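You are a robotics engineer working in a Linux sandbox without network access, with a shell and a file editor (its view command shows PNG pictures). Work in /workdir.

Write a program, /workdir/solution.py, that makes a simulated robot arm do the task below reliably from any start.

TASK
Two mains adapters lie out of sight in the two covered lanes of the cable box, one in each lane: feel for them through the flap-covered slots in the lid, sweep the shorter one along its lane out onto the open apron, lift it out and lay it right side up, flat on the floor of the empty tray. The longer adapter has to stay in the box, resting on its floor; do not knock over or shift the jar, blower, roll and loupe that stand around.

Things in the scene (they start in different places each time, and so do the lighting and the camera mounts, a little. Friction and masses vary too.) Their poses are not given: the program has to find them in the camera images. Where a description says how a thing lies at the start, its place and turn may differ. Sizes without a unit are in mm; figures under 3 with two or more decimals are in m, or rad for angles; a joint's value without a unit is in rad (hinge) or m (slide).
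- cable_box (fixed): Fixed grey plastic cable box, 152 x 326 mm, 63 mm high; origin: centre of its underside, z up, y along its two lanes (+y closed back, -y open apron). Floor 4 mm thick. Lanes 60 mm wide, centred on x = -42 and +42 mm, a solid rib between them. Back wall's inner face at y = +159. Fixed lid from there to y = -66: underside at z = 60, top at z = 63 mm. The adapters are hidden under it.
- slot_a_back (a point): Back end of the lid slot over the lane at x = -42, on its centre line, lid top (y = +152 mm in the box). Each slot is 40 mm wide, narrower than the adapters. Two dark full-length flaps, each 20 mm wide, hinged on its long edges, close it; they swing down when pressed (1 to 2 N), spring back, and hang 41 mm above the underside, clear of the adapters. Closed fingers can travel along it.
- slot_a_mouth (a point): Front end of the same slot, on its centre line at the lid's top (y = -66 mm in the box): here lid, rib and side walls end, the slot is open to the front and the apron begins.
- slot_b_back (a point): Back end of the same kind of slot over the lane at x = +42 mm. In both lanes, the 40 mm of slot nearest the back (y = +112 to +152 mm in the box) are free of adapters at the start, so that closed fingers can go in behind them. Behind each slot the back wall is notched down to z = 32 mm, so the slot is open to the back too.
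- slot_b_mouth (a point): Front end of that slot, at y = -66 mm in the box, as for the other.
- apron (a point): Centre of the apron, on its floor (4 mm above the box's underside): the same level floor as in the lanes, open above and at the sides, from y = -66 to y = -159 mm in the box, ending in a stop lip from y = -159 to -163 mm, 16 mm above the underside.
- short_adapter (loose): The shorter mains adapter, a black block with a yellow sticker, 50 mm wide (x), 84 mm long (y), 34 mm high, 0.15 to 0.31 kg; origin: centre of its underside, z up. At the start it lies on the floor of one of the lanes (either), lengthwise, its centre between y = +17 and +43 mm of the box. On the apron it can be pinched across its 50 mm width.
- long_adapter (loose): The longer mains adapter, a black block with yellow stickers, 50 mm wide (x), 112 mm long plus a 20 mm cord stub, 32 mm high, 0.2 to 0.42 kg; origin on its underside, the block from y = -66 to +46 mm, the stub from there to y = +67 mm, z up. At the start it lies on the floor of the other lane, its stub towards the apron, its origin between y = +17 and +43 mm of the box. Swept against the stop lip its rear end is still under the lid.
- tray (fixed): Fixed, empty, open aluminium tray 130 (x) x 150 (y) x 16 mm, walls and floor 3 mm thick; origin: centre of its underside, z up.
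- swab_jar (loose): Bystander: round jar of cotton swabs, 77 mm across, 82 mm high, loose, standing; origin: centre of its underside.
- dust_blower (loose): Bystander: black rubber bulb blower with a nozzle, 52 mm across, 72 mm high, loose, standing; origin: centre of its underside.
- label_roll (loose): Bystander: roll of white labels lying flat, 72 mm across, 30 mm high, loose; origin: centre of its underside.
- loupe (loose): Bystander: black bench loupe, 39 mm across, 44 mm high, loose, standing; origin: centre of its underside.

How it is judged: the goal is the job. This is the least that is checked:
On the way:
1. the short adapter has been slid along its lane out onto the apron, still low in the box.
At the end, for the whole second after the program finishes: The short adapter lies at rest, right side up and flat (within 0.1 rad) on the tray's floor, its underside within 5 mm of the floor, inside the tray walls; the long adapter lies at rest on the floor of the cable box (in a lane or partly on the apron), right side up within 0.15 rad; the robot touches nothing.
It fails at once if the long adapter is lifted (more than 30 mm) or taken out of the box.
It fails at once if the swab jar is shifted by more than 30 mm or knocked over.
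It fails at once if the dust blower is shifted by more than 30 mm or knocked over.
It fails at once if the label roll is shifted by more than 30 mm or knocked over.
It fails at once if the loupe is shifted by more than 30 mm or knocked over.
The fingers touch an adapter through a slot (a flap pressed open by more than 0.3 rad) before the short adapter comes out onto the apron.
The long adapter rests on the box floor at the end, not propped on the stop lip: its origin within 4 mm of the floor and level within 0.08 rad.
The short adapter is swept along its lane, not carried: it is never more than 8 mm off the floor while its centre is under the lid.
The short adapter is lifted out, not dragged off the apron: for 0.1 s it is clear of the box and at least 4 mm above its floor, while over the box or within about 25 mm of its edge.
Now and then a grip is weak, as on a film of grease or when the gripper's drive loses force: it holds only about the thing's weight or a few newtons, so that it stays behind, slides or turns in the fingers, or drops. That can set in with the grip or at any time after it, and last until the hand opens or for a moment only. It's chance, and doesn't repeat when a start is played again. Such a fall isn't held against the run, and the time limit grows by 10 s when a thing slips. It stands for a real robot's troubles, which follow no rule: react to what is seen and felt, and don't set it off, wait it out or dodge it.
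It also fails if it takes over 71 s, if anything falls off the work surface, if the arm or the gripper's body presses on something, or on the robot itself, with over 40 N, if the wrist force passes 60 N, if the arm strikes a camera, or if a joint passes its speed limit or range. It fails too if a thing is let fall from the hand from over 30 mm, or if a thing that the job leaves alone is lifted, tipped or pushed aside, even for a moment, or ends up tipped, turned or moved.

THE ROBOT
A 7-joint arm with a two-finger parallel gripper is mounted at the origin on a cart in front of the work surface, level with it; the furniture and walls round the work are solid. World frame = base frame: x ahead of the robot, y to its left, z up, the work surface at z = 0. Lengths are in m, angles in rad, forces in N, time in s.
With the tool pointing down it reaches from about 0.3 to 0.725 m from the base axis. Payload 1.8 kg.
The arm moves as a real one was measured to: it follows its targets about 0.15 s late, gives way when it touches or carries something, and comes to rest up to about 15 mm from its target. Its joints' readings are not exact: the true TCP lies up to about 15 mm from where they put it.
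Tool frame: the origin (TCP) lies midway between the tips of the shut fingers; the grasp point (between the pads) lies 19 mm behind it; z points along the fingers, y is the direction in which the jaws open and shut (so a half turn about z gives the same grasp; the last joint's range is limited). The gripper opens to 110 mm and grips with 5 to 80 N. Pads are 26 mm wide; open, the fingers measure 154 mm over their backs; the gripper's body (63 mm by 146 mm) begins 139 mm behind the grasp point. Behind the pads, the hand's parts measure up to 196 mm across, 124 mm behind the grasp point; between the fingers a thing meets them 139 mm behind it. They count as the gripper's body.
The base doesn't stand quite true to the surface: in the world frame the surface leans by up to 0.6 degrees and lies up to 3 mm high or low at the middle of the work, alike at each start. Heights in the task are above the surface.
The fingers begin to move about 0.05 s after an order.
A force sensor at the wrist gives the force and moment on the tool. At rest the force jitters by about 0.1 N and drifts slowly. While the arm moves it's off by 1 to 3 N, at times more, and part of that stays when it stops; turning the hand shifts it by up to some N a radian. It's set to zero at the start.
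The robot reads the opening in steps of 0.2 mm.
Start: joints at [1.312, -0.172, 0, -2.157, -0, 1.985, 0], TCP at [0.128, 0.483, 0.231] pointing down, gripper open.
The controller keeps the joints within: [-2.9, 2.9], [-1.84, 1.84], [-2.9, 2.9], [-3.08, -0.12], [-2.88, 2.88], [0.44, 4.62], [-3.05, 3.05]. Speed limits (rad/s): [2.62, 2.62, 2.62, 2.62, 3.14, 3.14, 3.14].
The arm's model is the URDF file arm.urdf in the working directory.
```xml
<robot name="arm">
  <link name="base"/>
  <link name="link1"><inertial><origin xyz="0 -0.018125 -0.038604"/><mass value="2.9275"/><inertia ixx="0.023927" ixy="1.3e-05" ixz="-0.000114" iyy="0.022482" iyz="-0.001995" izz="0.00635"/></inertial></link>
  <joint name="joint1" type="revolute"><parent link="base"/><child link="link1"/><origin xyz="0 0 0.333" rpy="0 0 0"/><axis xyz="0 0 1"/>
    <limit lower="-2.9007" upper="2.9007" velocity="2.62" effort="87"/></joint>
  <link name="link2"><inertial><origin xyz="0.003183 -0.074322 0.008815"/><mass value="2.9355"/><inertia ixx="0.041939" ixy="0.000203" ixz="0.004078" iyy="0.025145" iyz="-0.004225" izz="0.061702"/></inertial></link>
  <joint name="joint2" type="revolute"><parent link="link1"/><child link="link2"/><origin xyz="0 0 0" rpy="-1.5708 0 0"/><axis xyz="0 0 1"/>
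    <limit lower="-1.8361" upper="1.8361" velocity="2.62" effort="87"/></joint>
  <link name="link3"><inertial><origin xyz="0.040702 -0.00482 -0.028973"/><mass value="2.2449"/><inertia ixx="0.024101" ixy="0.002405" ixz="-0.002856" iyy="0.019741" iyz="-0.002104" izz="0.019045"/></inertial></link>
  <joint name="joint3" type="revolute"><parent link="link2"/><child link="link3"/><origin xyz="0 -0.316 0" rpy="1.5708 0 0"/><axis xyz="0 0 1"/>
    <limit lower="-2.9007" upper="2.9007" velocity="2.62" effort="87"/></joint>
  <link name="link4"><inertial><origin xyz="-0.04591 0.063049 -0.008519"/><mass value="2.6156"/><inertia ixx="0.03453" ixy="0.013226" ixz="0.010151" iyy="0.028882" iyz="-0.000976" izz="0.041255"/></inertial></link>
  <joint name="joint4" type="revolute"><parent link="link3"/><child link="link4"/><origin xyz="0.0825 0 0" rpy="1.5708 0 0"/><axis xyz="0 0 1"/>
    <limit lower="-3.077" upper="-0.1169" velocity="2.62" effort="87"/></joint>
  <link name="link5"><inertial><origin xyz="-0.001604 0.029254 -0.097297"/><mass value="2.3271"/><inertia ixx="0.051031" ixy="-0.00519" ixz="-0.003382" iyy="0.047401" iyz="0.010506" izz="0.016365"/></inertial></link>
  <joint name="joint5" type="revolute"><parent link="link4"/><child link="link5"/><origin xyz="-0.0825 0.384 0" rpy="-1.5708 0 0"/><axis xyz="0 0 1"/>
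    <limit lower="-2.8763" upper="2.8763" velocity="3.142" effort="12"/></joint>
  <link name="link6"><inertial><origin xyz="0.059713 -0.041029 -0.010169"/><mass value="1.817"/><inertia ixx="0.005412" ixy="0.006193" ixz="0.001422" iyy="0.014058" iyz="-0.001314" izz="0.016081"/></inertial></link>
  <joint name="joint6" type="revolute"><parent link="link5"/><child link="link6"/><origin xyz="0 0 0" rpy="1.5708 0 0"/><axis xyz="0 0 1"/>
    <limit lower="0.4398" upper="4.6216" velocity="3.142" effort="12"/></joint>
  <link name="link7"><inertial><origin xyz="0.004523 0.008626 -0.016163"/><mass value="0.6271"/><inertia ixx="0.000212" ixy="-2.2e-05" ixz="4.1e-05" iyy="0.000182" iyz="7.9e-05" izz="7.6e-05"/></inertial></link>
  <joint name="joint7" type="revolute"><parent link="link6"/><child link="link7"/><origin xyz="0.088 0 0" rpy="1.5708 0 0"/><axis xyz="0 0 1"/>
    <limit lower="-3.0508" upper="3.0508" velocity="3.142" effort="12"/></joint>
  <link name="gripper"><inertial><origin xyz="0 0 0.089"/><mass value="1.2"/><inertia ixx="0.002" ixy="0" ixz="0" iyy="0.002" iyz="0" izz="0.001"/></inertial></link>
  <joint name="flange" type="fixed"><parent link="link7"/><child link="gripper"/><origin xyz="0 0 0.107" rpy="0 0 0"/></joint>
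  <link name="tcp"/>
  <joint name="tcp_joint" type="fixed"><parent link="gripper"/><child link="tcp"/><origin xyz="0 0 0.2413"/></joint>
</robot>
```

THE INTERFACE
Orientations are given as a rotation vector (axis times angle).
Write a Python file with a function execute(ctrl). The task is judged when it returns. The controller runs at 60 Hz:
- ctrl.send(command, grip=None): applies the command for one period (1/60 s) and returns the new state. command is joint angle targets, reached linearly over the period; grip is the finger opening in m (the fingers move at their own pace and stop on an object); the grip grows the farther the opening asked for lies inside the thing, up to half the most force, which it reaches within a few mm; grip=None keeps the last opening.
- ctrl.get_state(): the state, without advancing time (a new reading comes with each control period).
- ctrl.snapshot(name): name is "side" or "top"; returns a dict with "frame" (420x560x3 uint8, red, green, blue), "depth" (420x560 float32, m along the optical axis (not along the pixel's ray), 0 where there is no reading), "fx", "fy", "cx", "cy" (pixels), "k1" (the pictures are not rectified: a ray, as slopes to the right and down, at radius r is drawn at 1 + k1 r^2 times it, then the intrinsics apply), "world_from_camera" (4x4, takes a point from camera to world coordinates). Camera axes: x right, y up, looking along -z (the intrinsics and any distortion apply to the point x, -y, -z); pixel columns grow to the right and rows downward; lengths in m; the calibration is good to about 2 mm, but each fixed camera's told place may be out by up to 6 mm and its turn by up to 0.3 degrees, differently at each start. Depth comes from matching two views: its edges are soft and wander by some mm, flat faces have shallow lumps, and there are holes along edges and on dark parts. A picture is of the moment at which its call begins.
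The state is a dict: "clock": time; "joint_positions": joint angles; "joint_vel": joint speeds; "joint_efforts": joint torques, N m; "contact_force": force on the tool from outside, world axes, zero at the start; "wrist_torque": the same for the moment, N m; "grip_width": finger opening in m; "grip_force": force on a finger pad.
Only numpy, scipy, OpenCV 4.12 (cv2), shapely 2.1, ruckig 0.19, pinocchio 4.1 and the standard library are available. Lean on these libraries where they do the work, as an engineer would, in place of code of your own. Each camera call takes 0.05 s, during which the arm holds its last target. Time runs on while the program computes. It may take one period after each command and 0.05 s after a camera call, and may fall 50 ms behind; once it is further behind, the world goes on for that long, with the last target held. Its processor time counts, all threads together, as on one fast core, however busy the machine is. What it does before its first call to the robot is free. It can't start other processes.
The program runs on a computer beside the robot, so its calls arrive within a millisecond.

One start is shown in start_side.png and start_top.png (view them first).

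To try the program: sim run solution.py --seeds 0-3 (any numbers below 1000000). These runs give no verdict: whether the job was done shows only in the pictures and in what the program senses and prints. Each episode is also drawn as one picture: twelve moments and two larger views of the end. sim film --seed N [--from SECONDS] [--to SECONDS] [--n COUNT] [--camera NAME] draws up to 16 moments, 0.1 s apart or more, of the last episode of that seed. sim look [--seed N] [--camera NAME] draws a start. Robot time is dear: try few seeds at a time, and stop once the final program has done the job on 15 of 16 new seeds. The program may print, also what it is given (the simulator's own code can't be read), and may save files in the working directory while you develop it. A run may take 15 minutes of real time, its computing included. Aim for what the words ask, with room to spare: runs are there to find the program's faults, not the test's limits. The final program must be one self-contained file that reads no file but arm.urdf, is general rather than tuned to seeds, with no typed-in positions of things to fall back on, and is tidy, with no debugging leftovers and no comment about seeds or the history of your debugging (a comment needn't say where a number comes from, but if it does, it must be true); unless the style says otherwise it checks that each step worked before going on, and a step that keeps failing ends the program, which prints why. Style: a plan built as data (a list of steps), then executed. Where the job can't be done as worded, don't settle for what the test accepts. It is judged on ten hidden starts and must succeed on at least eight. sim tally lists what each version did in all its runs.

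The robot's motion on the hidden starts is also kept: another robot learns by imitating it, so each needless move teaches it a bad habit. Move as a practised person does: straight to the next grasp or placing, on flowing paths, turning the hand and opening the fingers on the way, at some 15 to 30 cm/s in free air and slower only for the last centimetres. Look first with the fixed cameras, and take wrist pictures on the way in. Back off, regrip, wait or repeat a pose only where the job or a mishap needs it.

View /workdir/start_side.png

View /workdir/start_top.png

```bash
cd /workdir; ls -la; sim --help; cat arm.urdf | head -50; nproc; python3 -V
```

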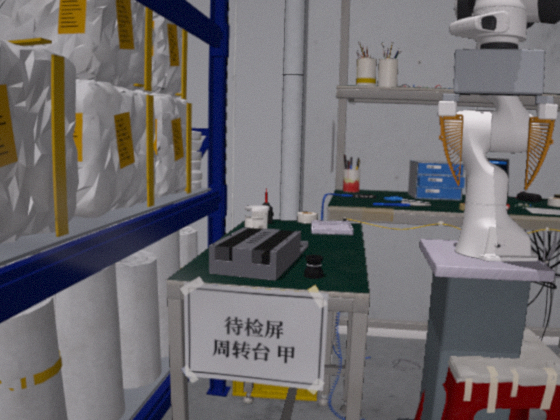

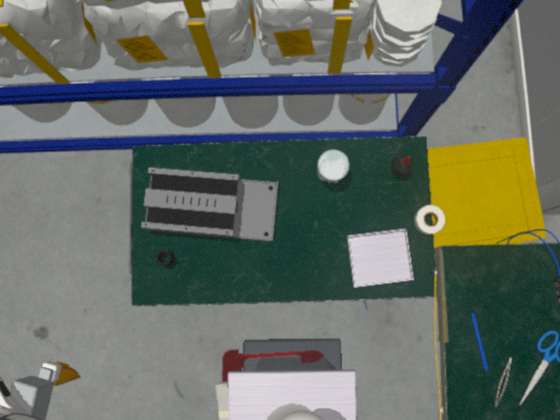

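```text
total 776
drwxr-xr-x  3 agent agent   4096 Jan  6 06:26 .
drwxr-xr-x 23 root  root    4096 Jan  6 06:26 ..
-rw-r--r--  1 agent agent   3548 Jan  1  1970 arm.urdf
drwxr-xr-x  2 agent agent   4096 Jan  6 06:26 pics
-rw-r--r--  1 agent agent 393157 Jan  1  1970 start_side.png
-rw-r--r--  1 agent agent 381626 Jan  1  1970 start_top.png
usage: sim [-h] {run,look,film,tally} ...

positional arguments:
  {run,look,film,tally}

options:
  -h, --help            show this help message and exit
<robot name="arm">
  <link name="base"/>
  <link name="link1"><inertial><origin xyz="0 -0.018125 -0.038604"/><mass value="2.9275"/><inertia ixx="0.023927" ixy="1.3e-05" ixz="-0.000114" iyy="0.022482" iyz="-0.001995" izz="0.00635"/></inertial></link>
  <joint name="joint1" type="revolute"><parent link="base"/><child link="link1"/><origin xyz="0 0 0.333" rpy="0 0 0"/><axis xyz="0 0 1"/>
    <limit lower="-2.9007" upper="2.9007" velocity="2.62" effort="87"/></joint>
  <link name="link2"><inertial><origin xyz="0.003183 -0.074322 0.008815"/><mass value="2.9355"/><inertia ixx="0.041939" ixy="0.000203" ixz="0.004078" iyy="0.025145" iyz="-0.004225" izz="0.061702"/></inertial></link>
  <joint name="joint2" type="revolute"><parent link="link1"/><child link="link2"/><origin xyz="0 0 0" rpy="-1.5708 0 0"/><axis xyz="0 0 1"/>
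    <limit lower="-1.8361" upper="1.8361" velocity="2.62" effort="87"/></joint>
  <link name="link3"><inertial><origin xyz="0.040702 -0.00482 -0.028973"/><mass value="2.2449"/><inertia ixx="0.024101" ixy="0.002405" ixz="-0.002856" iyy="0.019741" iyz="-0.002104" izz="0.019045"/></inertial></link>
  <joint name="joint3" type="revolute"><parent link="link2"/><child link="link3"/><origin xyz="0 -0.316 0" rpy="1.5708 0 0"/><axis xyz="0 0 1"/>
    <limit lower="-2.9007" upper="2.9007" velocity="2.62" effort="87"/></joint>
  <link name="link4"><inertial><origin xyz="-0.04591 0.063049 -0.008519"/><mass value="2.6156"/><inertia ixx="0.03453" ixy="0.013226" ixz="0.010151" iyy="0.028882" iyz="-0.000976" izz="0.041255"/></inertial></link>
  <joint name="joint4" type="revolute"><parent link="link3"/><child link="link4"/><origin xyz="0.0825 0 0" rpy="1.5708 0 0"/><axis xyz="0 0 1"/>
    <limit lower="-3.077" upper="-0.1169" velocity="2.62" effort="87"/></joint>
  <link name="link5"><inertial><origin xyz="-0.001604 0.029254 -0.097297"/><mass value="2.3271"/><inertia ixx="0.051031" ixy="-0.00519" ixz="-0.003382" iyy="0.047401" iyz="0.010506" izz="0.016365"/></inertial></link>
  <joint name="joint5" type="revolute"><parent link="link4"/><child link="link5"/><origin xyz="-0.0825 0.384 0" rpy="-1.5708 0 0"/><axis xyz="0 0 1"/>
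    <limit lower="-2.8763" upper="2.8763" velocity="3.142" effort="12"/></joint>
  <link name="link6"><inertial><origin xyz="0.059713 -0.041029 -0.010169"/><mass value="1.817"/><inertia ixx="0.005412" ixy="0.006193" ixz="0.001422" iyy="0.014058" iyz="-0.001314" izz="0.016081"/></inertial></link>
  <joint name="joint6" type="revolute"><parent link="link5"/><child link="link6"/><origin xyz="0 0 0" rpy="1.5708 0 0"/><axis xyz="0 0 1"/>
    <limit lower="0.4398" upper="4.6216" velocity="3.142" effort="12"/></joint>
  <link name="link7"><inertial><origin xyz="0.004523 0.008626 -0.016163"/><mass value="0.6271"/><inertia ixx="0.000212" ixy="-2.2e-05" ixz="4.1e-05" iyy="0.000182" iyz="7.9e-05" izz="7.6e-05"/></inertial></link>
  <joint name="joint7" type="revolute"><parent link="link6"/><child link="link7"/><origin xyz="0.088 0 0" rpy="1.5708 0 0"/><axis xyz="0 0 1"/>
    <limit lower="-3.0508" upper="3.0508" velocity="3.142" effort="12"/></joint>
  <link name="gripper"><inertial><origin xyz="0 0 0.089"/><mass value="1.2"/><inertia ixx="0.002" ixy="0" ixz="0" iyy="0.002" iyz="0" izz="0.001"/></inertial></link>
  <joint name="flange" type="fixed"><parent link="link7"/><child link="gripper"/><origin xyz="0 0 0.107" rpy="0 0 0"/></joint>
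  <link name="tcp"/>
  <joint name="tcp_joint" type="fixed"><parent link="gripper"/><child link="tcp"/><origin xyz="0 0 0.2413"/></joint>
</robot>4
Python 3.13.15
```

```bash
cd /workdir; for c in run look film tally; do sim $c --help; done; ls pics; for s in 1 2 3 4 5 6; do sim look --seed $s; done; python3 -c "import matplotlib; print('mpl')"
```

```text
usage: sim run [-h] [--seeds SEEDS] [--film] program

positional arguments:
  program

options:
  -h, --help     show this help message and exit
  --seeds SEEDS
  --film
usage: sim look [-h] [--seed SEED] [--camera CAMERA]

options:
  -h, --help       show this help message and exit
  --seed SEED
  --camera CAMERA
usage: sim film [-h] [--seed SEED] [--from START] [--to STOP] [--n N]
                [--camera CAMERA]

options:
  -h, --help       show this help message and exit
  --seed SEED
  --from START
  --to STOP
  --n N
  --camera CAMERA
usage: sim tally [-h] [program]

positional arguments:
  program

options:
  -h, --help  show this help message and exit
picture: /workdir/pics/look_1.png
picture: /workdir/pics/look_2.png
picture: /workdir/pics/look_3.png
picture: /workdir/pics/look_4.png
picture: /workdir/pics/look_5.png
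picture: /workdir/pics/look_6.png
Traceback (most recent call last):
  File "<string>", line 1, in <module>
    import matplotlib; print('mpl')
    ^^^^^^^^^^^^^^^^^
ModuleNotFoundError: No module named 'matplotlib'
```

```bash
cd /workdir; python3 -c "
import cv2,numpy as np
a=[cv2.imread(f'pics/look_{i}.png') for i in range(1,7)]
print(a[0].shape)
cv2.imwrite('pics/all.png',np.vstack([np.hstack(a[i:i+2]) for i in (0,2,4)]))"
```

View /workdir/pics/all.png

```text
(420, 560, 3)
```

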